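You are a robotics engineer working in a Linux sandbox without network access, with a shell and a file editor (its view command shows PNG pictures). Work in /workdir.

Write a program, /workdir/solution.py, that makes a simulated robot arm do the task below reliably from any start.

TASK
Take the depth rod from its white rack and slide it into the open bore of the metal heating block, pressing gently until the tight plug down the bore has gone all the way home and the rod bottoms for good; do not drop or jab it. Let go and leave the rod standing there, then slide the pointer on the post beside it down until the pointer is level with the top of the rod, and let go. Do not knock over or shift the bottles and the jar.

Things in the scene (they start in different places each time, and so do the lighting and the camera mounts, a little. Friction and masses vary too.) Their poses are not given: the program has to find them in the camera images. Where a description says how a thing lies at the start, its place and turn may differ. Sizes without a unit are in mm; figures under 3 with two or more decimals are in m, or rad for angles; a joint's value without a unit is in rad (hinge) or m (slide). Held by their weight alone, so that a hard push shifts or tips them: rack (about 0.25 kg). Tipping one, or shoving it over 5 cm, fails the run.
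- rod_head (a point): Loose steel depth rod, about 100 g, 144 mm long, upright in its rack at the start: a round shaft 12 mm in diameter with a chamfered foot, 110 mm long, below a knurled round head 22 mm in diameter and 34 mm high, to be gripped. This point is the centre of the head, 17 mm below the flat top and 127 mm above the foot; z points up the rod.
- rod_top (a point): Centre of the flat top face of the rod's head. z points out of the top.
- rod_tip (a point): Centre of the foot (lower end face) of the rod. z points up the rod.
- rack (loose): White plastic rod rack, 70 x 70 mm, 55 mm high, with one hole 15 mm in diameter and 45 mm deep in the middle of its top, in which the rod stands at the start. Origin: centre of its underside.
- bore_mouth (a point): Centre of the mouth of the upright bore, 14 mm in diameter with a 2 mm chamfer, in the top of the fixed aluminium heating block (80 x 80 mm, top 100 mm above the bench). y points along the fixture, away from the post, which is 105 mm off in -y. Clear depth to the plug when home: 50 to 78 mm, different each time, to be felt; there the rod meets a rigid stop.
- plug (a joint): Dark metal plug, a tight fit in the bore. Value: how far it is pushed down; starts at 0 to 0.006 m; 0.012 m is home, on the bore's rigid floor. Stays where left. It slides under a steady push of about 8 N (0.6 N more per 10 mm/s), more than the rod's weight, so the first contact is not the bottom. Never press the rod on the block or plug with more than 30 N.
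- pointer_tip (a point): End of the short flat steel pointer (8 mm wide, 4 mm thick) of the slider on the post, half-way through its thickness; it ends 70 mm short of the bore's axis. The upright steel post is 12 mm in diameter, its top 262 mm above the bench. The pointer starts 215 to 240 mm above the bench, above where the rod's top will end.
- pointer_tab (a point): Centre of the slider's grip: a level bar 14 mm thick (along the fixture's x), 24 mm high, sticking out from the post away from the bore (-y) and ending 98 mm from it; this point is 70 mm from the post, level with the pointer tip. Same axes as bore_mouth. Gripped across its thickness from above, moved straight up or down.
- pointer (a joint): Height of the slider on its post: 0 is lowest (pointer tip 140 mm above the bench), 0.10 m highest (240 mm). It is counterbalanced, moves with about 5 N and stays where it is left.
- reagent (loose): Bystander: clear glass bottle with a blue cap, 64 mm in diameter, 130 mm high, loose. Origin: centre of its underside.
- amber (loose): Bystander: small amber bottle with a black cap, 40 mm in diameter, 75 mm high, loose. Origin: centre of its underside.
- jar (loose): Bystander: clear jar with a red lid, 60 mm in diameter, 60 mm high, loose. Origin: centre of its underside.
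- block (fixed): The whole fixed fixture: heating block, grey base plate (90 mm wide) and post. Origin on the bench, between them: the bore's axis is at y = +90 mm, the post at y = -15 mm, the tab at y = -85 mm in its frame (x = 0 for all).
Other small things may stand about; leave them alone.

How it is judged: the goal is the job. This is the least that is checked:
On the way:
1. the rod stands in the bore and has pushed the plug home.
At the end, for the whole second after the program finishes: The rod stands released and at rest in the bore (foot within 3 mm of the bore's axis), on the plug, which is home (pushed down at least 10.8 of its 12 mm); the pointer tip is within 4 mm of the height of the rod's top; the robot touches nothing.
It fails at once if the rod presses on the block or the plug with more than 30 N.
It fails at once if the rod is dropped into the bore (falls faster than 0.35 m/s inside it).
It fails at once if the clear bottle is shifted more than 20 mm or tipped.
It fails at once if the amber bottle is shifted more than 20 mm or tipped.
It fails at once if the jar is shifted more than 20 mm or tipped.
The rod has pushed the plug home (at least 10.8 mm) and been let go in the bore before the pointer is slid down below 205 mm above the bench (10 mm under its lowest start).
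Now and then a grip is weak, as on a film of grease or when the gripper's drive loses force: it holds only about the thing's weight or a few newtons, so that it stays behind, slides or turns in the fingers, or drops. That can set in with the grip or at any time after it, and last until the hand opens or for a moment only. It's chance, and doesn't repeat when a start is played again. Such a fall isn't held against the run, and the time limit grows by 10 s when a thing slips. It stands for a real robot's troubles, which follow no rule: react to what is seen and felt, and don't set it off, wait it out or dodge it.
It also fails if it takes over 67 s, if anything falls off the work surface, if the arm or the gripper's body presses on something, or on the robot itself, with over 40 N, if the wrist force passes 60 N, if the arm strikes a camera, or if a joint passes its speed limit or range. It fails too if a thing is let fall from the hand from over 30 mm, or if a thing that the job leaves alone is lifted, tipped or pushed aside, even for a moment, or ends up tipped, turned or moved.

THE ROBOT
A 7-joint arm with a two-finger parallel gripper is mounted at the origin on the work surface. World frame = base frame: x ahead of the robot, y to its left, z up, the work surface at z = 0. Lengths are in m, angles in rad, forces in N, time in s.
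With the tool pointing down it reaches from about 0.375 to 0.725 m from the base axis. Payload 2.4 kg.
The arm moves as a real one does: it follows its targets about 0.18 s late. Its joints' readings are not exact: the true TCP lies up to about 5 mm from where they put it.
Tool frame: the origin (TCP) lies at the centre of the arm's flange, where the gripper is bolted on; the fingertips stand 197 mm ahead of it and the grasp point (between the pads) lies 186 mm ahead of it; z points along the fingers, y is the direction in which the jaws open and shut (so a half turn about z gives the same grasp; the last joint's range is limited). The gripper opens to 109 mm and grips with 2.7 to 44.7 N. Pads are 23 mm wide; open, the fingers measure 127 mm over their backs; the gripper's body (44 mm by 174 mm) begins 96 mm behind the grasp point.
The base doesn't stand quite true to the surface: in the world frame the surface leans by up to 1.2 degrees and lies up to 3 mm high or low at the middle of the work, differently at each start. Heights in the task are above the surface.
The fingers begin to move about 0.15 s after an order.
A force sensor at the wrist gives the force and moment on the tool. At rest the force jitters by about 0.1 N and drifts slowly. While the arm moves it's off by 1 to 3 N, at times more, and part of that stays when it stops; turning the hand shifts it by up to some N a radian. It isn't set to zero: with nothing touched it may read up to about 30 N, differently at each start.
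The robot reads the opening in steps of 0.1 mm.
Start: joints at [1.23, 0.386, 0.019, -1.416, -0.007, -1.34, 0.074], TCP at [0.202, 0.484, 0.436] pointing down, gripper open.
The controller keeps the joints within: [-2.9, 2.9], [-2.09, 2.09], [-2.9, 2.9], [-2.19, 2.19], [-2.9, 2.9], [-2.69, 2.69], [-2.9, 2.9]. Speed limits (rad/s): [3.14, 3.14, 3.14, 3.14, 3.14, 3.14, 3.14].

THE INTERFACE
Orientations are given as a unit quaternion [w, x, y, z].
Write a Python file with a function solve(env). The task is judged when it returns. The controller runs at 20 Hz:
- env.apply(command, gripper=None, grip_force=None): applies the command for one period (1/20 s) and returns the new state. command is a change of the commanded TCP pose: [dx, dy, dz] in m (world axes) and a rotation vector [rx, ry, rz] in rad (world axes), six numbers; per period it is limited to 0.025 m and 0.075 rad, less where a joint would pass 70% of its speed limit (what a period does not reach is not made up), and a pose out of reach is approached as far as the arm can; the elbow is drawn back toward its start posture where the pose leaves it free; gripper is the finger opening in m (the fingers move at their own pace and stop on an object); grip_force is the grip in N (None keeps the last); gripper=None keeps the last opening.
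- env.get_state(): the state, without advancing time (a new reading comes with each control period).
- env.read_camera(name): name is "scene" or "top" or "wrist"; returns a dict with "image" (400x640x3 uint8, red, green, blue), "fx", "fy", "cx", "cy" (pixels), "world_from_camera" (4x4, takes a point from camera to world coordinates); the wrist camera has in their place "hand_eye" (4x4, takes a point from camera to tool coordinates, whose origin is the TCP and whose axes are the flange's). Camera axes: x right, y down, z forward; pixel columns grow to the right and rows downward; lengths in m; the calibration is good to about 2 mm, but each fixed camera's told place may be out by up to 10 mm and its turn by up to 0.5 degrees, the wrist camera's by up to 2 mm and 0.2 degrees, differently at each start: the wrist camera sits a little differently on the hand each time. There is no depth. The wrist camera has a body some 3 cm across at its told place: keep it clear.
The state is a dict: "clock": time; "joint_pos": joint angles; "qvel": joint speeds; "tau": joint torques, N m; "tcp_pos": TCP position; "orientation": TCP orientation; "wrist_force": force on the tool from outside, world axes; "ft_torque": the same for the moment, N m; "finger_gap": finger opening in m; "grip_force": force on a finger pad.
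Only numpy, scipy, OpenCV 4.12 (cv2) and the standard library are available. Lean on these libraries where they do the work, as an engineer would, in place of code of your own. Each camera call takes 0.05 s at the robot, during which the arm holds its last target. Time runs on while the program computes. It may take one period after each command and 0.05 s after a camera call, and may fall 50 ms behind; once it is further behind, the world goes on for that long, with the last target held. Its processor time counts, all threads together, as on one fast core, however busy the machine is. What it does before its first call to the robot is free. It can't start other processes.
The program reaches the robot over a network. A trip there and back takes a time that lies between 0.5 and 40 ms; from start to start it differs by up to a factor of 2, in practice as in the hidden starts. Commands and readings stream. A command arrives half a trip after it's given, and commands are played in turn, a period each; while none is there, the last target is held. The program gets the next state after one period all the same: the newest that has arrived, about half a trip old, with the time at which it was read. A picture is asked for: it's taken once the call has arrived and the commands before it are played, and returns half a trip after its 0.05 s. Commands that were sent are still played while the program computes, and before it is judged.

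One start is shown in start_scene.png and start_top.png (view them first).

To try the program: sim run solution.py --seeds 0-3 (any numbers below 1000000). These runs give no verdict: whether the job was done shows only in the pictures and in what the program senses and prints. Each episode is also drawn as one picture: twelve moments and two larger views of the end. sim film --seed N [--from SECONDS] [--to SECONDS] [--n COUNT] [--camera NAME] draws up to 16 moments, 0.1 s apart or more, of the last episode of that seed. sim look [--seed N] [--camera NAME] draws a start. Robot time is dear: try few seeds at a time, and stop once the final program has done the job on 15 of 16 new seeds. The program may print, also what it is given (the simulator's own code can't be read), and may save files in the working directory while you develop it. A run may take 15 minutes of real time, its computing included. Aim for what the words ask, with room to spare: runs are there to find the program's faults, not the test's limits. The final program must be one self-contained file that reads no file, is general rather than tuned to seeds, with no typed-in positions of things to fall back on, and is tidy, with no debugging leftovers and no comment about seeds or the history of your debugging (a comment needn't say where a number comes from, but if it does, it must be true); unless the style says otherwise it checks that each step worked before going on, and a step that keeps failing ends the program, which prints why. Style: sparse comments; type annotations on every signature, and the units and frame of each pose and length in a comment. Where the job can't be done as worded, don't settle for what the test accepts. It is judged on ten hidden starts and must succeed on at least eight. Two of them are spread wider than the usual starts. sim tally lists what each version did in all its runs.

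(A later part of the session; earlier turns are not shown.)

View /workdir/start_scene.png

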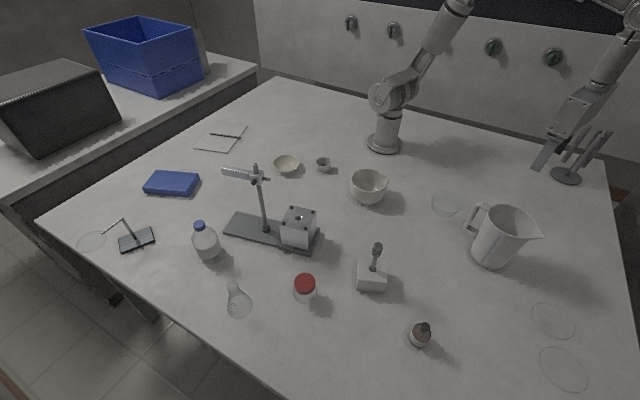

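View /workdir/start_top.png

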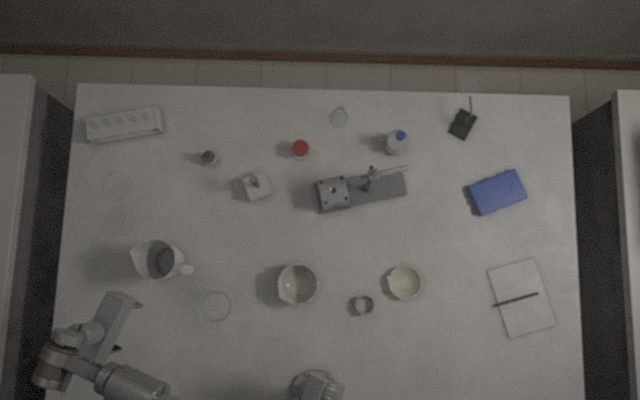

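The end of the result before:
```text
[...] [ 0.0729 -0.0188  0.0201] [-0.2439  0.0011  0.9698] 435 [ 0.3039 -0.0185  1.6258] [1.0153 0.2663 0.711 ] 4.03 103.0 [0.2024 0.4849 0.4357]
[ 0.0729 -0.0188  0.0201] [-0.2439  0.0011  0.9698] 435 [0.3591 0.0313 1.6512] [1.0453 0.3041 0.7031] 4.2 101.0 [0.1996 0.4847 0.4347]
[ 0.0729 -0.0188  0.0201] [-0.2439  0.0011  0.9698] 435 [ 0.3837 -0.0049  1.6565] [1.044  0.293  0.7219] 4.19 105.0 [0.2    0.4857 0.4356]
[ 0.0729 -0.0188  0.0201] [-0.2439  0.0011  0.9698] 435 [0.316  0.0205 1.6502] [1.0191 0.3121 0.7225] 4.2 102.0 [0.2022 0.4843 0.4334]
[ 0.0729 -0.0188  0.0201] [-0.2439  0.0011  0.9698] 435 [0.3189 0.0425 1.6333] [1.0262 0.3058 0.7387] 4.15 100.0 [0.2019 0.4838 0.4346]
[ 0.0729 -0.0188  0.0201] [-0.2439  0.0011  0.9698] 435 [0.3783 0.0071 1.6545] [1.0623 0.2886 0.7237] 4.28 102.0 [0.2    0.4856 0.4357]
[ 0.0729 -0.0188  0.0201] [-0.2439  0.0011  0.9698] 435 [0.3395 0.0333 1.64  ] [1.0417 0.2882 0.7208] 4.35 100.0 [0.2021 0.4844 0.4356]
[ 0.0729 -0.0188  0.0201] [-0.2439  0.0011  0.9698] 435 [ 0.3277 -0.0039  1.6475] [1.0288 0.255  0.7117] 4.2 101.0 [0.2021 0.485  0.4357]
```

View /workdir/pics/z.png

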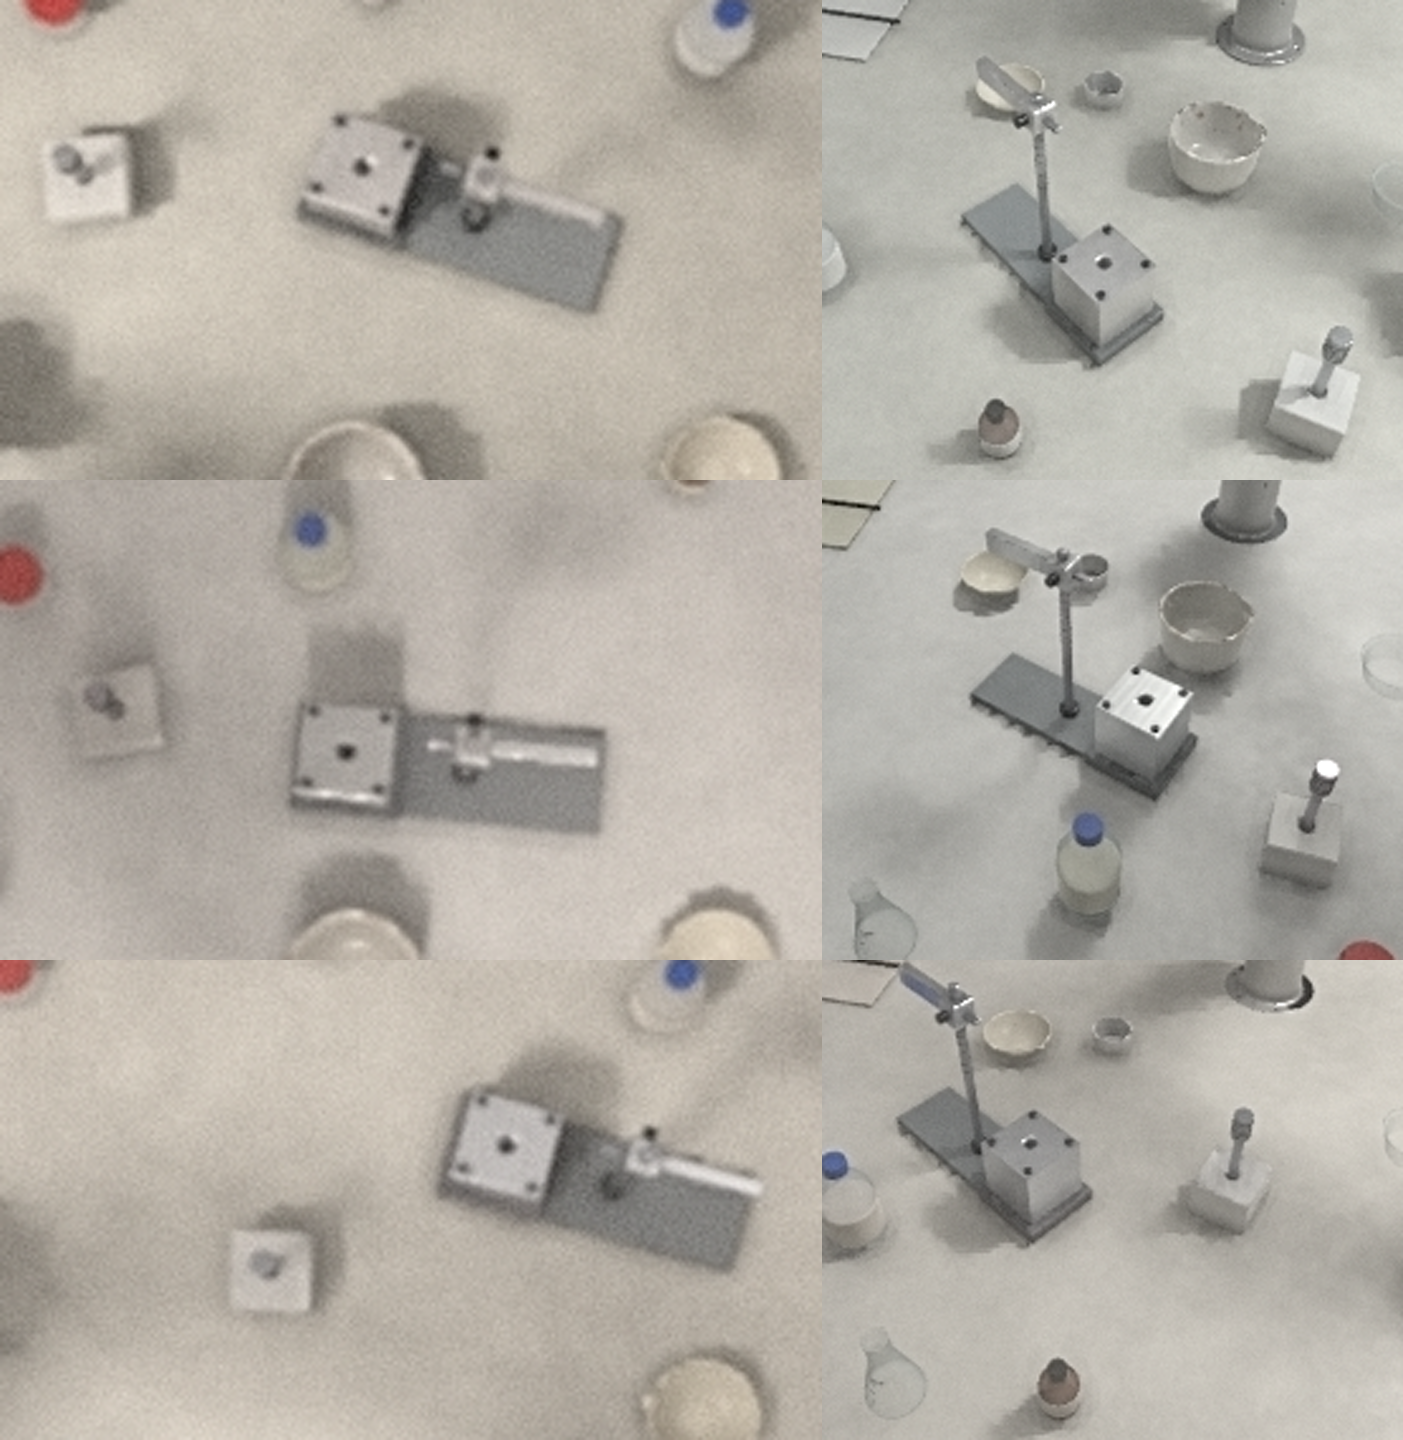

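```bash
cd /workdir; cat > dev/coarse.py <<'E'
import pickle,glob,cv2,numpy as np,time
from scipy import ndimage as ndi
CELL=0.002; X0,X1,Y0,Y1=0.25,0.85,-0.5,0.5
GX,GY=np.meshgrid(np.arange(X0,X1,CELL),np.arange(Y0,Y1,CELL),indexing='ij')
def proj(c,P):
    T=c['world_from_camera']; q=(P-T[:3,3])@T[:3,:3]
    return np.stack([c['fx']*q[...,0]/q[...,2]+c['cx'],c['fy']*q[...,1]/q[...,2]+c['cy']],-1)
def rect(c,z):
    g=np.log(c['image'].astype(np.float32).mean(2)+8)
    uv=proj(c,np.stack([GX,GY,np.full_like(GX,z)],-1)).astype(np.float32)
    return cv2.remap(g,uv,None,cv2.INTER_LINEAR,borderMode=cv2.BORDER_REPLICATE)
def sh(a,d):
    return cv2.warpAffine(a,np.float32([[1,0,-d[1]/CELL],[0,1,-d[0]/CELL]]),a.shape[::-1])
def rot(a): return np.array([[np.cos(a),-np.sin(a)],[np.sin(a),np.cos(a)]])
def blur(a,s): return cv2.GaussianBlur(a,(0,0),s/CELL)
def block(c,S=0.030):
    g=rect(c,0.1); b=np.maximum(blur(g,.006)-blur(g,.0025),0)
    best=[]
    for a in np.radians(np.arange(0,90,4)):
        s=np.sqrt(b).copy()
        for k in range(4): s*=np.sqrt(sh(b,rot(a+k*np.pi/2)@[S,S]))
        best.append(s**.4)
    best=np.array(best); m=best.max(0); i=np.unravel_index(m.argmax(),m.shape)
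    m2=m.copy(); m2[np.hypot(GX-GX[i],GY-GY[i])<.02]=0
    return np.array([GX[i],GY[i]]),best[:,i[0],i[1]].argmax()*4,m.max(),m2.max()
def rack(c):
    g=rect(c,0.055); s=blur(g,.002)
    gx=cv2.Sobel(s,-1,0,1)/8; gy=cv2.Sobel(s,-1,1,0)/8
    out=[]
    for a in np.radians(np.arange(0,90,7.5)):
        tot=0
        for k in range(2):
            n=rot(a+k*np.pi/2)[:,0]; t=rot(a+k*np.pi/2)[:,1]
            gn=gx*n[0]+gy*n[1]; gt=gx*t[0]+gy*t[1]
            e=(np.maximum(np.abs(gn)-np.abs(gt),0)/(np.hypot(gx,gy)+.01)).astype(np.float32)
            K=np.zeros((53,53),np.float32)
            for sg in(-1,1):
                for u in np.linspace(-.031,.031,32):
                    p=np.round((sg*.035*n+u*t)/CELL).astype(int)+26; K[p[0],p[1]]+=1/128
            tot=tot+cv2.filter2D(e,-1,K)
        out.append(tot)
    m=np.max(out,0)
    b=np.maximum(blur(g,.012)-blur(g,.004),0)
    return m*np.minimum(b/.05,1),np.argmax(out,0)*7.5
if __name__=='__main__':
  np.set_printoptions(precision=3,suppress=True)
  ims=[]
  for i,f in enumerate(sorted(glob.glob('/workdir/data/cap*.pkl'))):
    d=pickle.load(open(f,'rb')); t=time.process_time()
    bt,bs=block(d['top']),block(d['scene'])
    print(i,bt[0],bt[1],np.array(bt[2:]),bs[0],bs[1],np.array(bs[2:]),end=' | ')
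    mt,at=rack(d['top']); ms,as_=rack(d['scene'])
    for m in (mt,ms,np.sqrt(mt*sh(cv2.dilate(ms,np.ones((7,7))),bs[0]-bt[0]))):
        m=m.copy(); m[np.hypot(GX-bt[0][0],GY-bt[0][1])<.08]=0
        j=np.unravel_index(m.argmax(),m.shape); v=m.max(); m[np.hypot(GX-GX[j],GY-GY[j])<.03]=0
        print(np.array([GX[j],GY[j],v,m.max()]),end=' ')
    print(round(time.process_time()-t,2))
E
python3 dev/coarse.py
```

```text
0 [0.608 0.052] 72 [0.221 0.103] [0.586 0.044] 72 [0.315 0.079] | [0.608 0.296 0.63  0.49 ] [0.586 0.296 0.666 0.444] [0.608 0.3   0.642 0.328] 1.17
1 [0.416 0.062] 16 [0.185 0.176] [0.43  0.044] 20 [0.412 0.095] | [ 0.806 -0.416  0.578  0.557] [0.56  0.266 0.476 0.459] [0.542 0.282 0.515 0.343] 0.87
2 [ 0.576 -0.016] 72 [0.26  0.099] [ 0.566 -0.006] 76 [0.468 0.101] | [0.616 0.31  0.528 0.48 ] [ 0.848 -0.374  0.49   0.435] [0.616 0.31  0.479 0.353] 0.9
3 [0.464 0.008] 4 [0.246 0.097] [0.47 0.02] 4 [0.409 0.087] | [0.564 0.164 0.652 0.591] [0.568 0.174 0.523 0.411] [0.564 0.164 0.584 0.355] 0.97
4 [0.624 0.034] 72 [0.242 0.082] [0.616 0.024] 72 [0.337 0.131] | [0.536 0.186 0.684 0.576] [0.528 0.18  0.531 0.413] [0.536 0.186 0.602 0.372] 0.91
5 [0.562 0.096] 80 [0.243 0.152] [0.56 0.09] 84 [0.486 0.105] | [0.456 0.222 0.638 0.572] [0.452 0.216 0.562 0.426] [0.456 0.222 0.599 0.363] 0.92
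6 [0.518 0.062] 84 [0.194 0.088] [0.52  0.064] 84 [0.349 0.091] | [ 0.824 -0.438  0.508  0.476] [0.56  0.274 0.547 0.471] [0.554 0.266 0.51  0.345] 1.03
7 [0.492 0.03 ] 12 [0.243 0.108] [0.502 0.036] 12 [0.455 0.117] | [0.466 0.19  0.614 0.592] [0.478 0.198 0.473 0.439] [0.466 0.19  0.539 0.338] 1.07
8 [0.676 0.068] 80 [0.195 0.076] [0.66  0.072] 80 [0.353 0.13 ] | [ 0.822 -0.432  0.595  0.584] [0.522 0.22  0.559 0.401] [0.536 0.214 0.571 0.351] 0.95
9 [0.502 0.078] 12 [0.246 0.105] [0.488 0.078] 12 [0.429 0.125] | [0.618 0.222 0.633 0.546] [0.604 0.224 0.594 0.443] [0.618 0.222 0.613 0.336] 0.89
10 [ 0.568 -0.072] 76 [0.16  0.084] [ 0.568 -0.068] 76 [0.268 0.083] | [0.454 0.134 0.701 0.571] [0.454 0.14  0.396 0.394] [0.454 0.134 0.527 0.309] 0.87
11 [ 0.58  -0.086] 72 [0.232 0.092] [ 0.592 -0.09 ] 72 [0.507 0.115] | [ 0.81  -0.432  0.553  0.478] [ 0.844 -0.398  0.535  0.491] [0.544 0.272 0.483 0.364] 0.96
12 [0.578 0.03 ] 76 [0.26  0.092] [0.58  0.026] 76 [0.484 0.153] | [0.42  0.144 0.761 0.554] [0.428 0.138 0.609 0.441] [0.42  0.144 0.681 0.361] 0.94
13 [ 0.688 -0.002] 80 [0.173 0.072] [ 0.666 -0.01 ] 80 [0.511 0.074] | [0.488 0.316 0.623 0.405] [ 0.844 -0.388  0.548  0.455] [0.488 0.316 0.533 0.359] 0.9
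14 [0.53  0.042] 16 [0.24  0.099] [0.532 0.038] 16 [0.331 0.08 ] | [0.636 0.326 0.548 0.541] [0.724 0.364 0.474 0.445] [0.636 0.326 0.484 0.371] 0.9
15 [ 0.548 -0.044] 72 [0.172 0.07 ] [ 0.552 -0.044] 72 [0.511 0.113] | [0.456 0.186 0.603 0.549] [ 0.846 -0.38   0.516  0.501] [0.456 0.186 0.549 0.349] 1.02
```

```bash
cd /workdir; cat > dev/views.py <<'E'
import sys; sys.path.insert(0,'/workdir/dev')
import numpy as np, pickle, time
from scipy.spatial.transform import Rotation as Ro
exec(open('/workdir/dev/coarse.py').read().split("if __name__")[0])
def down(y): return Ro.from_euler('z',y)*Ro.from_euler('x',np.pi)
def solve(env):
    s=env.get_state(); log=[]; V=[]
    top,sc=env.read_camera('top'),env.read_camera('scene')
    bt,bs=block(top),block(sc); mt,_=rack(top); ms,_=rack(sc)
    m=np.sqrt(mt*sh(cv2.dilate(ms,np.ones((7,7))),bs[0]-bt[0])); m[np.hypot(GX-bt[0][0],GY-bt[0][1])<.08]=0
    j=np.unravel_index(m.argmax(),m.shape); rk=np.array([GX[j],GY[j]]); b=(bt[0]+bs[0])/2
    th=np.radians((bs[1]+45)%90-45); ey=rot(th)[:,1]; ex=rot(th)[:,0]
    C={'p':s['tcp_pos'].copy(),'R':Ro.from_quat(s['orientation'],scalar_first=True)}
    def go(p,R,g=None):
        p=np.array(p); p0,R0=C['p'],C['R']; w=(R*R0.inv()).as_rotvec()
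        n=int(max(np.linalg.norm(p-p0)/.2,np.linalg.norm(w)/.7,.5)*20)+1; u0=0
        for i in range(1,n+13):
            t=min(i/n,1); u=t**3*(10-15*t+6*t*t)
            s=env.apply(np.r_[(p-p0)*(u-u0),w*(u-u0)],gripper=g); u0=u; log.append((p0+(p-p0)*u,s))
        C['p'],C['R']=p,R
        c=env.read_camera('wrist'); s=env.get_state(); V.append((c,s))
        print(np.round((s['tcp_pos']-p)*1000,2),np.round((Ro.from_quat(s['orientation'],scalar_first=True)*R.inv()).as_rotvec()*1000,1),s['joint_pos'].round(2),s['wrist_force'].round(1),round(s['clock'],2))
    R=down(np.pi/2+th)
    go([*(rk+.04*ey),.46],R); go([*(rk-.05*ey),.44],R); go([*rk,.385],R)
    go([*rk,.48],R)
    go([*(b),.49],R); go([*b,.41],R); go([*b,.49],R); go([*(b-.09*ey+.06*ex),.5],R); go([*(b-.09*ey-.06*ex),.5],R); go([*(b-.175*ey),.49],R)
    go([*(b-.175*ey),.49],R,0.0)
    pickle.dump(dict(V=V,log=log,top=top,scene=sc,b=b,th=th,rk=rk),open(f'/workdir/data/views{time.time_ns()}.pkl','wb'))
E
sim run dev/views.py --seeds 0-0; sim run dev/views.py --seeds 6-6 | tail -14;  sim run dev/views.py --seeds 10-10 | tail -3
cat > dev/mv.py <<'E'
import pickle,glob,cv2,numpy as np
for k,f in enumerate(sorted(glob.glob('/workdir/data/views*.pkl'))):
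    V=pickle.load(open(f,'rb'))['V']
    ims=[cv2.convertScaleAbs(V[i][0]['image'][...,::-1],alpha=1.5) for i in (0,1,2,4,5,7,8,9,10)]
    cv2.imwrite(f'/workdir/pics/v{k}.png',np.vstack([np.hstack(ims[r*3:r*3+3]) for r in range(3)]))
E
python3 dev/mv.py
```

View /workdir/pics/v0.png

View /workdir/pics/v1.png

View /workdir/pics/v2.png

```text
seed 0: ran (18.03 s, 0.5 s of it while the program computed)
  peaks (forces smoothed over 0.04 s; joint_speed as a share of its limit): {'wrist_N': 2.2, 'joint_speed': 0.38}
  printed:
    [ 1.82 -0.37  0.38] [-2.1 -2.9 -3.8] [ 0.51  0.85  0.15 -0.51 -0.12 -1.78 -0.67] [  5.2  11.7 -19.7] 3.58
    [ 2.02 -0.59  0.03] [-2.5 -1.9 -4. ] [ 0.42  0.65  0.08 -0.96 -0.05 -1.53 -0.77] [  5.3  11.8 -19.9] 4.82
    [ 1.96 -0.63  0.44] [-2.2 -3.  -4.2] [ 0.46  0.75  0.11 -0.93 -0.08 -1.46 -0.7 ] [  5.3  11.8 -19.7] 6.05
    [ 2.24 -1.4   0.04] [-2.8 -1.7 -5.5] [ 0.46  0.75  0.15 -0.65 -0.11 -1.74 -0.7 ] [  5.4  12.1 -19.7] 7.28
    [ 2.16 -0.11  0.19] [-2.2 -2.2 -2.5] [ 0.1   0.54  0.07 -1.02 -0.04 -1.59 -1.09] [  5.6  11.8 -19.5] 9.27
    [ 2.23 -1.56  0.43] [-2.5 -2.8 -5.6] [ 0.11  0.56  0.06 -1.21 -0.03 -1.37 -1.09] [  5.5  12.  -19.5] 10.5
    [ 2.21 -1.39 -0.07] [-2.6 -1.1 -5.5] [ 0.09  0.54  0.09 -1.02 -0.05 -1.59 -1.08] [  5.7  11.9 -19.8] 11.73
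    [ 2.13 -0.37  0.36] [-2.1 -1.4 -3.5] [-0.08  0.61  0.11 -0.85 -0.06 -1.67 -1.25] [  5.6  11.6 -19.3] 12.97
    [ 2.49 -1.48  0.05] [-2.5 -2.2 -5.5] [ 0.    0.34  0.04 -1.3  -0.02 -1.5  -1.21] [  5.2  12.  -19.5] 14.25
    [ 2.07 -0.57  0.3 ] [-1.8 -0.6 -3.5] [-0.17  0.44  0.03 -1.18 -0.02 -1.52 -1.39] [  4.9  11.9 -19.6] 15.48
    [ 2.72 -1.45 -0.27] [-2.3 -1.8 -5.5] [-0.18  0.44  0.04 -1.18 -0.02 -1.52 -1.39] [  5.3  12.3 -19.7] 16.72
seed 0 drawn, picture: /workdir/pics/film_17_0.png
1 run
  printed:
    [ 2.01 -0.87  1.68] [ 3.1 -4.  -1.6] [ 0.52  0.63  0.08 -0.93 -0.05 -1.57 -0.88] [-7.4 15.7  1.9] 3.36
    [ 2.13 -0.86  1.5 ] [ 3.3 -3.8 -1.5] [ 0.41  0.53  0.05 -1.18 -0.02 -1.44 -1.01] [-7.5 15.8  2. ] 4.58
    [ 1.88 -0.84  1.68] [ 2.9 -3.7 -1.9] [ 0.47  0.6   0.06 -1.2  -0.04 -1.34 -0.93] [-7.8 15.8  1.9] 5.81
    [ 2.37 -1.53  1.24] [ 2.8 -3.4 -3.1] [ 0.46  0.57  0.1  -0.98 -0.05 -1.59 -0.93] [-7.6 16.1  1.6] 7.03
    [ 2.3  -1.15  1.55] [ 3.4 -3.9 -1.8] [ 0.18  0.37  0.01 -1.29 -0.   -1.48 -1.28] [-7.7 16.2  2. ] 8.77
    [ 2.28 -1.85  1.76] [ 3.  -4.3 -3.5] [ 0.19  0.4  -0.   -1.46  0.   -1.27 -1.28] [-7.7 16.1  1.7] 10.0
    [ 2.36 -1.56  1.32] [ 3.1 -3.5 -3.2] [ 0.17  0.36  0.02 -1.29 -0.01 -1.48 -1.27] [-7.7 15.8  1.8] 11.22
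    [ 2.23 -0.74  1.76] [ 3.4 -3.5 -0.8] [-0.02  0.47  0.04 -1.09 -0.01 -1.57 -1.45] [-7.9 15.8  2. ] 12.45
    [ 2.51 -1.58  1.47] [ 3.  -3.8 -3.1] [ 0.04  0.21 -0.01 -1.47  0.01 -1.45 -1.44] [-7.7 15.7  2.1] 13.78
    [ 2.29 -0.92  1.67] [ 3.6 -3.4 -1.3] [-0.14  0.35 -0.02 -1.31  0.01 -1.48 -1.62] [-7.5 16.   1.9] 15.01
    [ 2.45 -1.58  1.46] [ 3.1 -3.8 -3.2] [-0.15  0.35 -0.   -1.31  0.   -1.48 -1.62] [-7.7 15.9  1.9] 16.24
seed 6 drawn, picture: /workdir/pics/film_18_6.png
1 run
    [ 2.89 -1.45 -0.59] [-0.9 -2.4 -3.3] [-0.4   0.49  0.06 -1.1  -0.03 -1.55 -1.67] [ 3.8 19.9 11.7] 16.68
seed 10 drawn, picture: /workdir/pics/film_19_10.png
1 run
```

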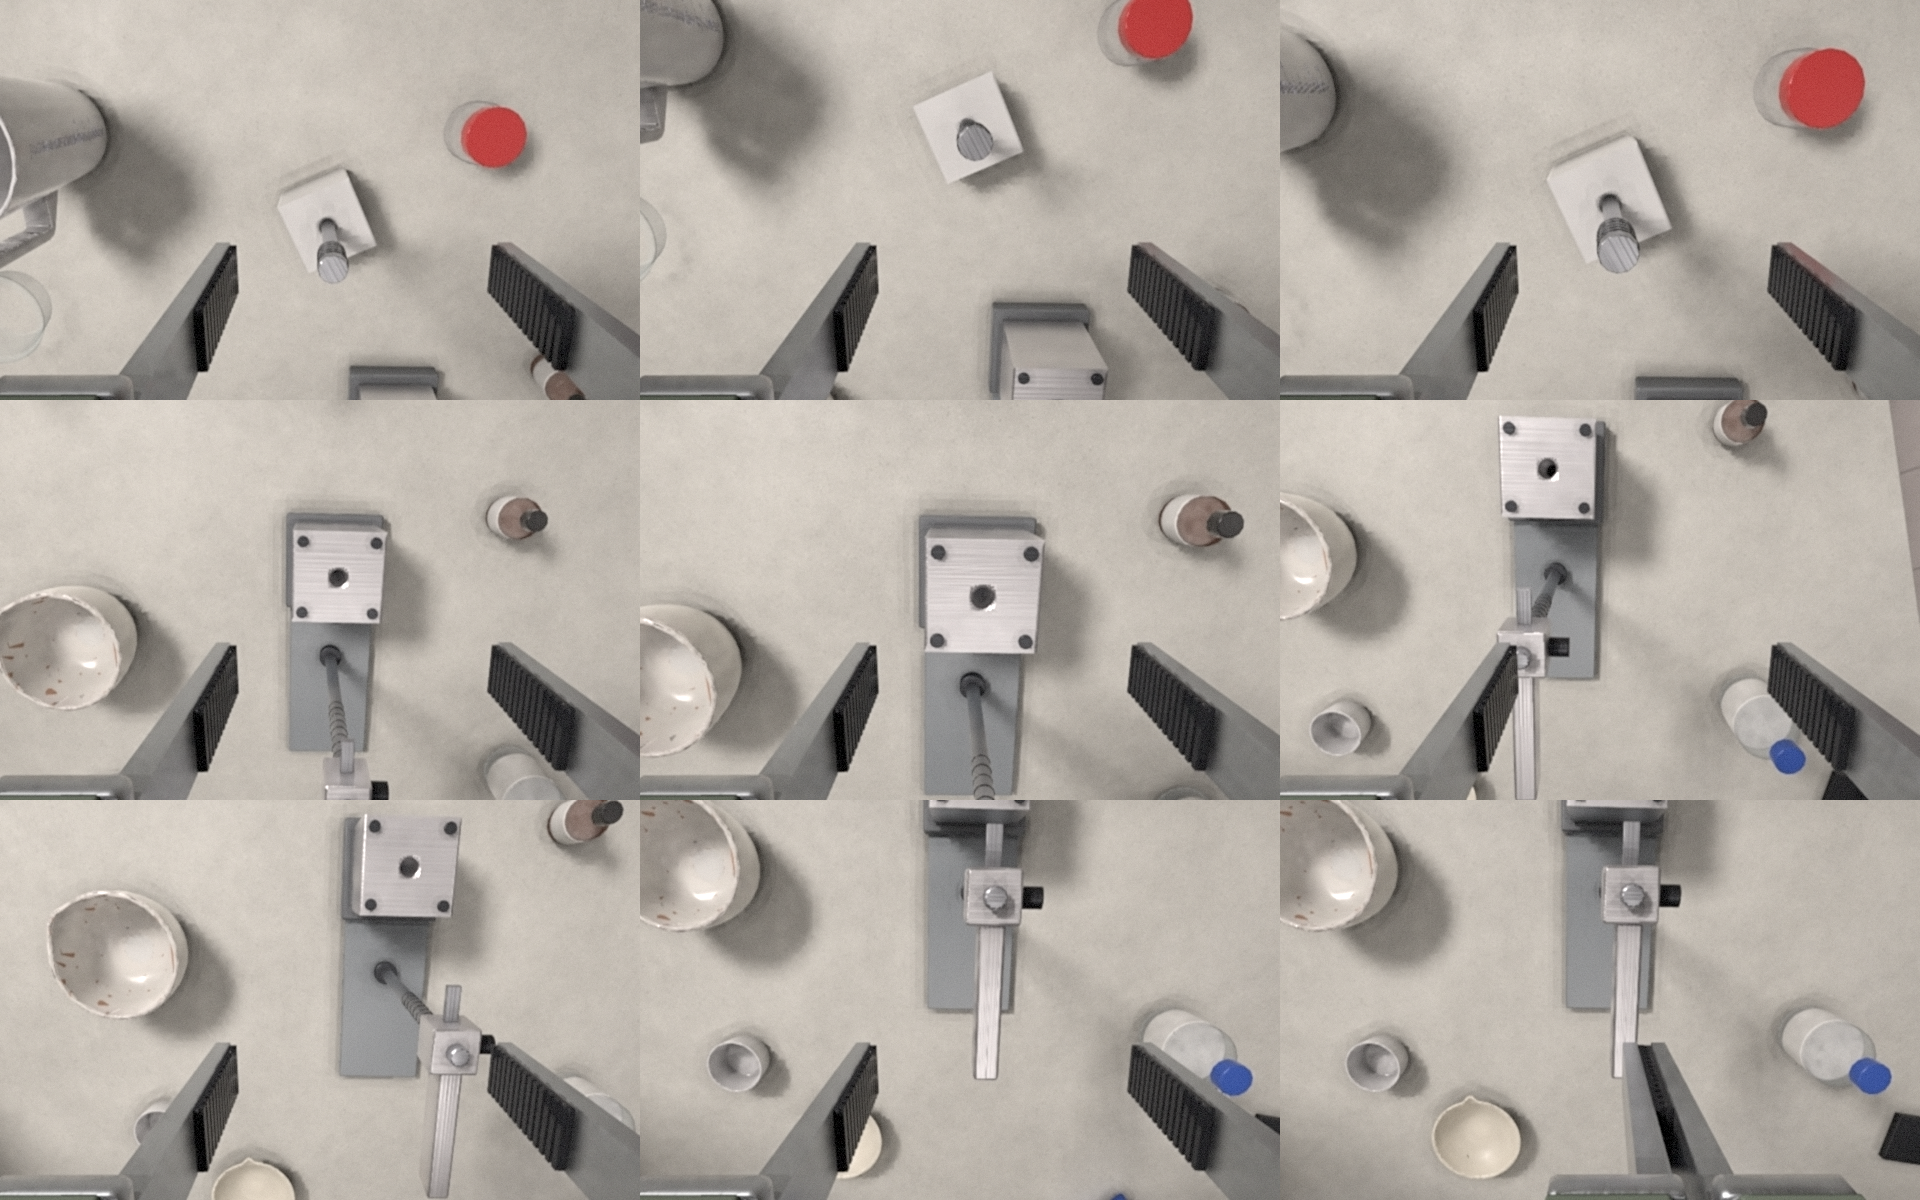

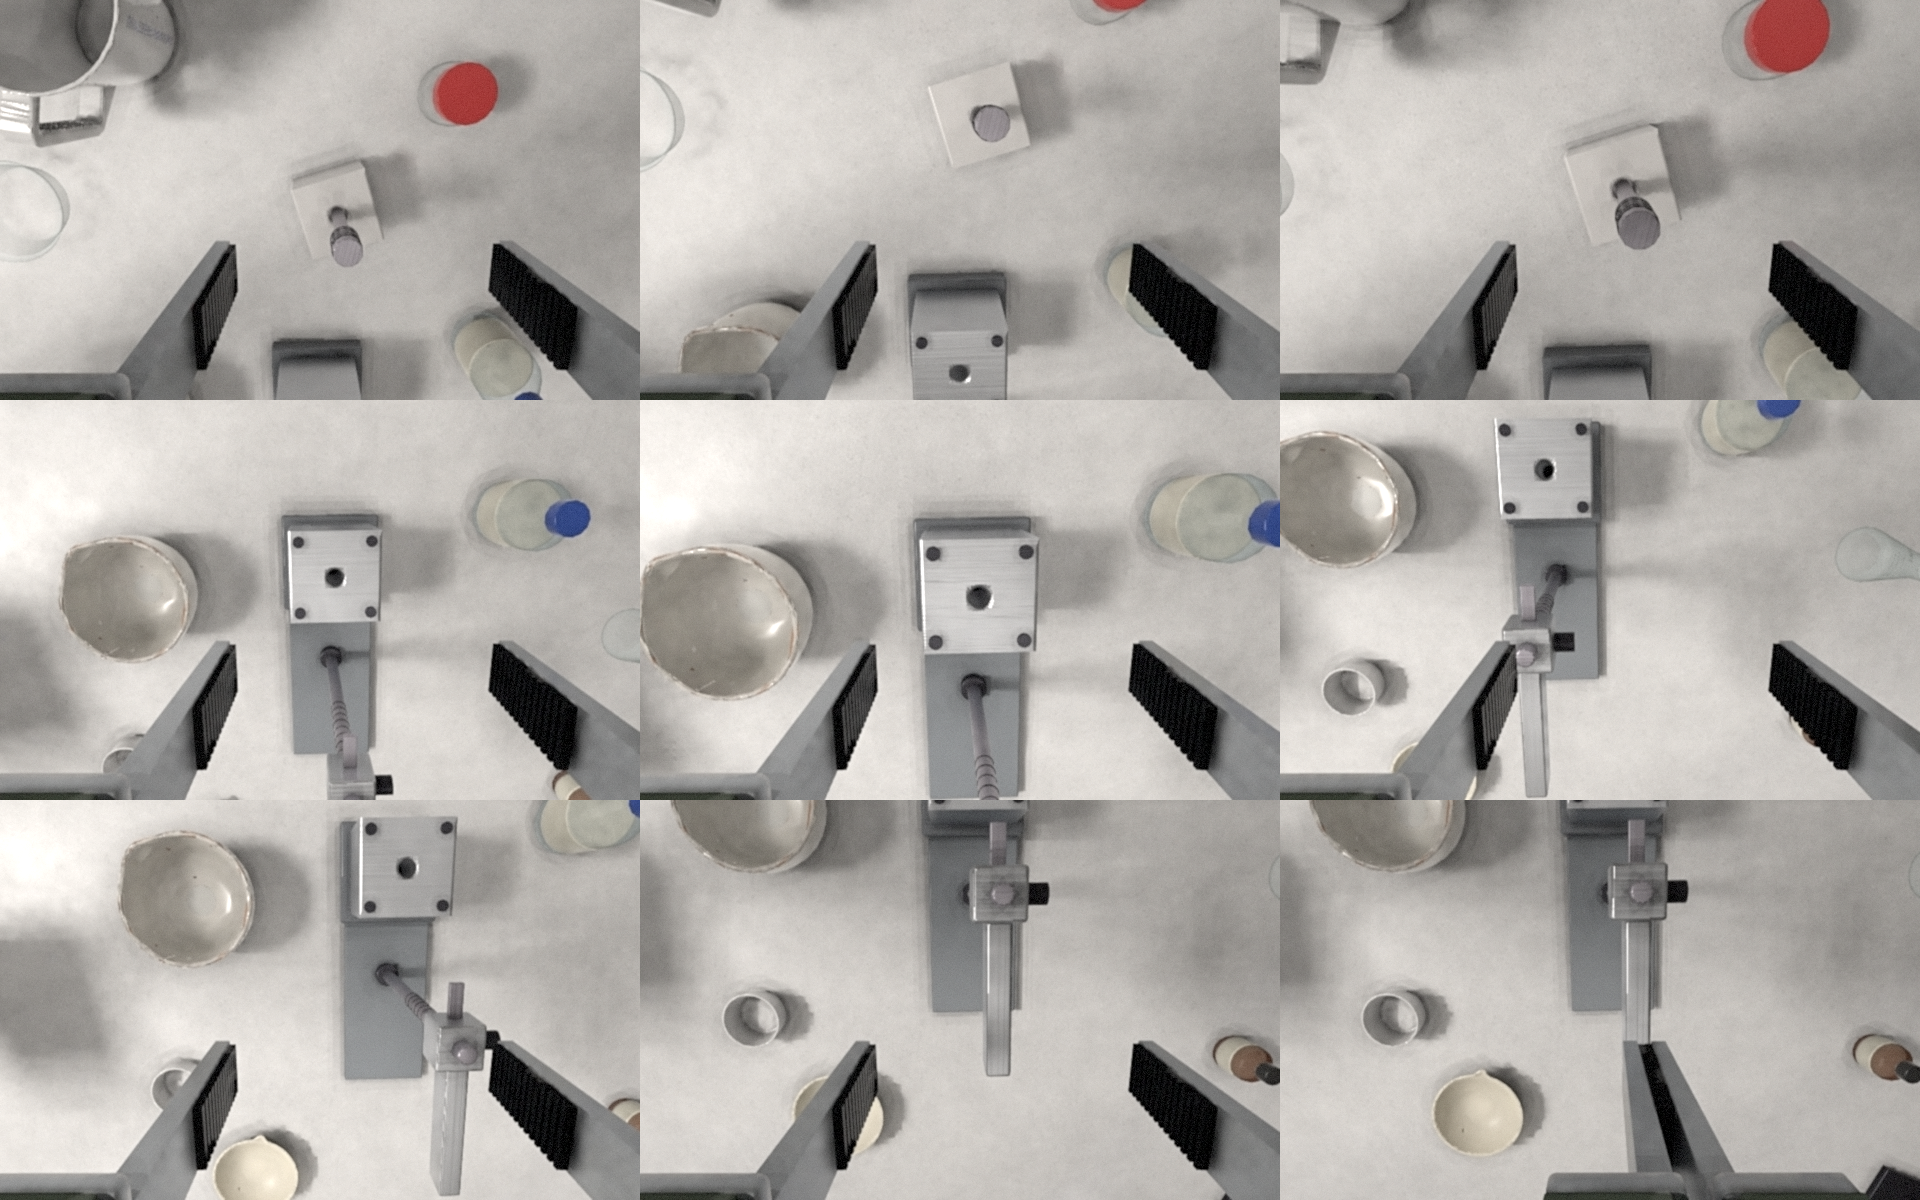

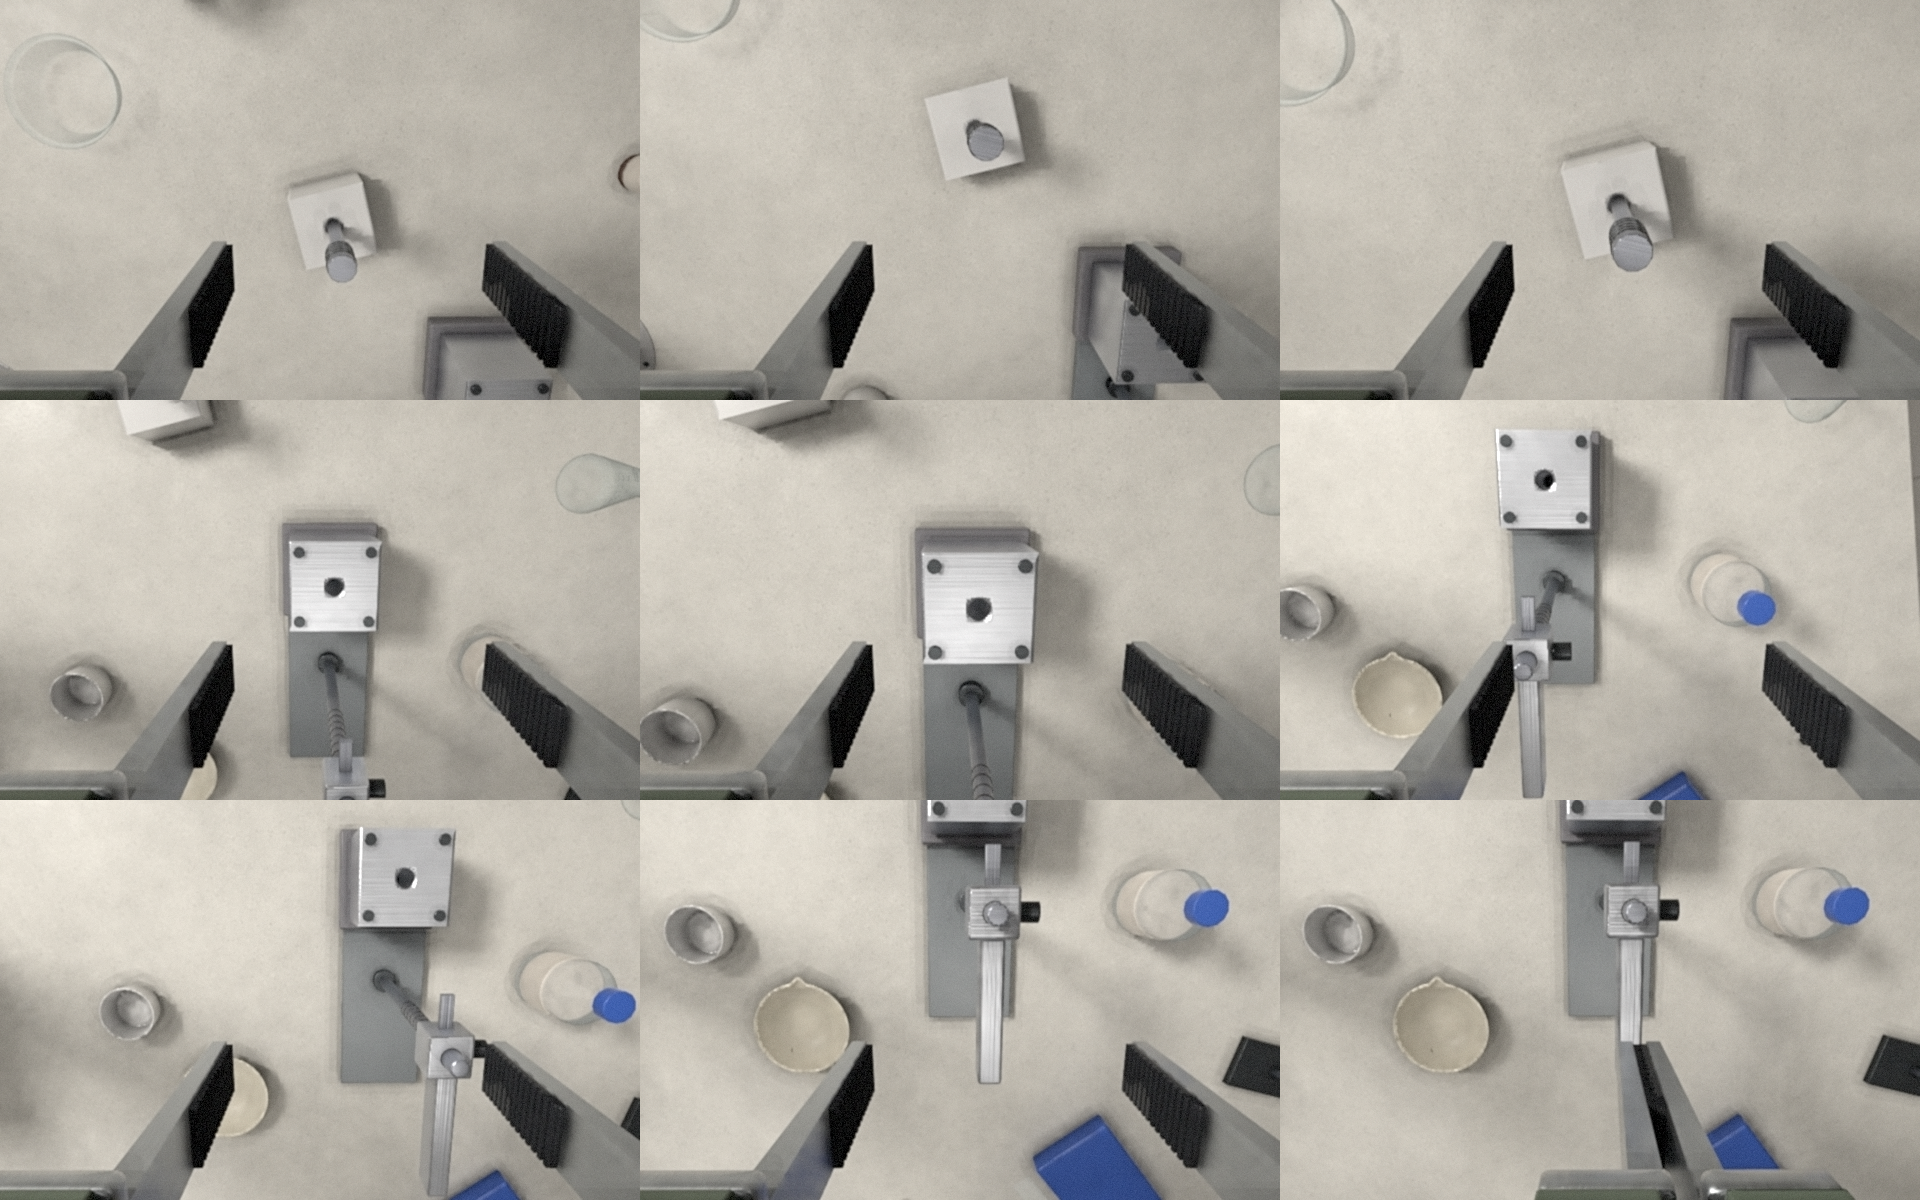

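```bash
cd /workdir; cat > dev/z2.py <<'E'
import pickle,glob,cv2,numpy as np
F=[pickle.load(open(f,'rb')) for f in sorted(glob.glob('/workdir/data/views*.pkl'))]
def c(k,i,x,y,w=150): return cv2.resize(cv2.convertScaleAbs(F[k]['V'][i][0]['image'][y:y+w,x:x+w,::-1],alpha=1.5),(600,600),interpolation=cv2.INTER_CUBIC)
cv2.imwrite('/workdir/pics/z.png',np.vstack([np.hstack([c(0,5,265,110),c(0,8,380,170),c(0,2,260,130)]),np.hstack([c(1,8,330,0),c(1,9,290,10),c(1,2,270,115)])]))
np.set_printoptions(precision=2,suppress=True,linewidth=150)
L=F[0]['log']
for p,s in L[150:185]: print(round(s['clock'],3),p*1000,(s['tcp_pos']-p)*1000,s['wrist_force'],s['ft_torque'])
print([round(s['finger_gap'],4) for p,s in L[-24:]])
E
python3 dev/z2.py
```

View /workdir/pics/z.png

```text
8.533 [597.01  48.14 489.99] [ 4.34 12.85 -0.92] [  5.4   12.15 -20.3 ] [ 0.29 -0.34 -0.12]
8.583 [597.  48. 490.] [ 3.85  7.02 -0.68] [  5.47  11.32 -20.43] [ 0.25 -0.34 -0.12]
8.633 [597.  48. 490.] [ 3.42  3.14 -0.46] [  5.55  10.44 -20.47] [ 0.26 -0.33 -0.13]
8.683 [597.  48. 490.] [ 3.1   0.91 -0.31] [  5.33  11.27 -20.1 ] [ 0.28 -0.33 -0.12]
8.733 [597.  48. 490.] [ 2.85 -0.24 -0.2 ] [  5.86  11.83 -19.47] [ 0.3  -0.34 -0.13]
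8.783 [597.  48. 490.] [ 2.66 -0.83 -0.09] [  5.89  11.97 -19.85] [ 0.3  -0.34 -0.11]
8.833 [597.  48. 490.] [ 2.52 -1.09 -0.01] [  5.34  11.86 -19.86] [ 0.3  -0.34 -0.11]
8.883 [597.  48. 490.] [ 2.4  -1.03  0.05] [  5.34  11.88 -19.95] [ 0.3  -0.34 -0.12]
8.933 [597.  48. 490.] [ 2.29 -0.67  0.11] [  4.83  11.77 -19.71] [ 0.3  -0.33 -0.12]
8.983 [597.  48. 490.] [2.19 0.02 0.14] [  5.14  11.45 -19.3 ] [ 0.29 -0.33 -0.11]
9.033 [597.  48. 490.] [2.09 1.02 0.14] [  5.26  11.26 -19.01] [ 0.3  -0.33 -0.12]
9.083 [597.  48. 490.] [2.05 1.75 0.13] [  4.71  12.4  -19.62] [ 0.38 -0.31 -0.11]
9.133 [597.  48. 490.] [2.08 1.15 0.16] [  5.33  11.64 -19.53] [ 0.3  -0.32 -0.12]
9.183 [597.  48. 490.] [2.11 0.6  0.17] [  5.22  11.71 -19.58] [ 0.3  -0.33 -0.12]
9.317 [597.    48.   489.48] [ 2.19 -0.46  0.72] [  5.37  11.81 -19.77] [ 0.31 -0.34 -0.12]
9.367 [597.    48.   486.41] [ 2.22 -0.75  3.78] [  5.65  11.85 -19.71] [ 0.3  -0.34 -0.12]
9.417 [597.    48.   479.69] [ 2.24 -0.98 10.37] [  5.43  11.85 -19.47] [ 0.32 -0.33 -0.13]
9.467 [597.    48.   469.46] [ 2.26 -1.16 19.83] [  5.47  11.44 -19.08] [ 0.3  -0.33 -0.13]
9.517 [597.    48.   456.78] [ 2.29 -1.15 30.24] [  5.05  11.8  -19.25] [ 0.3  -0.32 -0.12]
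9.567 [597.    48.   443.22] [ 2.38 -1.01 39.27] [  5.72  11.86 -18.81] [ 0.34 -0.33 -0.11]
9.617 [597.    48.   430.54] [ 2.36 -1.43 45.29] [  6.73  11.78 -18.54] [ 0.31 -0.35 -0.13]
9.667 [597.    48.   420.31] [ 2.16 -1.94 47.11] [  5.71  11.05 -18.32] [ 0.3  -0.34 -0.11]
9.717 [597.    48.   413.59] [ 2.02 -2.24 43.92] [  4.55  11.56 -19.99] [ 0.3  -0.34 -0.12]
9.767 [597.    48.   410.52] [ 2.02 -2.33 36.14] [  5.12  12.41 -19.73] [ 0.3  -0.32 -0.12]
9.817 [597.  48. 410.] [ 1.97 -2.37 26.46] [  5.81  11.95 -20.88] [ 0.31 -0.34 -0.13]
9.867 [597.  48. 410.] [ 1.88 -2.41 18.09] [  4.96  11.74 -20.75] [ 0.32 -0.32 -0.12]
9.917 [597.  48. 410.] [ 1.77 -2.46 12.1 ] [  5.2   12.31 -20.79] [ 0.31 -0.32 -0.12]
9.967 [597.  48. 410.] [ 1.77 -2.47  8.17] [  4.33  11.96 -20.82] [ 0.29 -0.33 -0.11]
10.017 [597.  48. 410.] [ 1.82 -2.42  5.62] [  4.85  12.2  -20.49] [ 0.3  -0.32 -0.12]
10.067 [597.  48. 410.] [ 1.91 -2.3   3.95] [  5.41  12.13 -20.08] [ 0.32 -0.33 -0.12]
10.117 [597.  48. 410.] [ 1.98 -2.14  2.86] [  5.9   11.95 -19.93] [ 0.32 -0.33 -0.12]
10.167 [597.  48. 410.] [ 2.05 -1.97  2.11] [  5.21  12.36 -19.7 ] [ 0.31 -0.34 -0.12]
10.217 [597.  48. 410.] [ 2.11 -1.82  1.58] [  5.18  11.95 -19.74] [ 0.31 -0.34 -0.12]
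10.267 [597.  48. 410.] [ 2.15 -1.7   1.21] [  5.3   11.96 -19.93] [ 0.31 -0.34 -0.12]
10.317 [597.  48. 410.] [ 2.18 -1.62  0.93] [  5.41  11.57 -19.73] [ 0.31 -0.34 -0.12]
[0.1089, 0.1089, 0.1089, 0.1089, 0.1084, 0.1039, 0.0976, 0.0906, 0.0834, 0.0761, 0.0688, 0.0614, 0.054, 0.0467, 0.0394, 0.032, 0.0246, 0.0173, 0.01, 0.0037, 0.0013, 0.0005, 0.0005, 0.0005]
```

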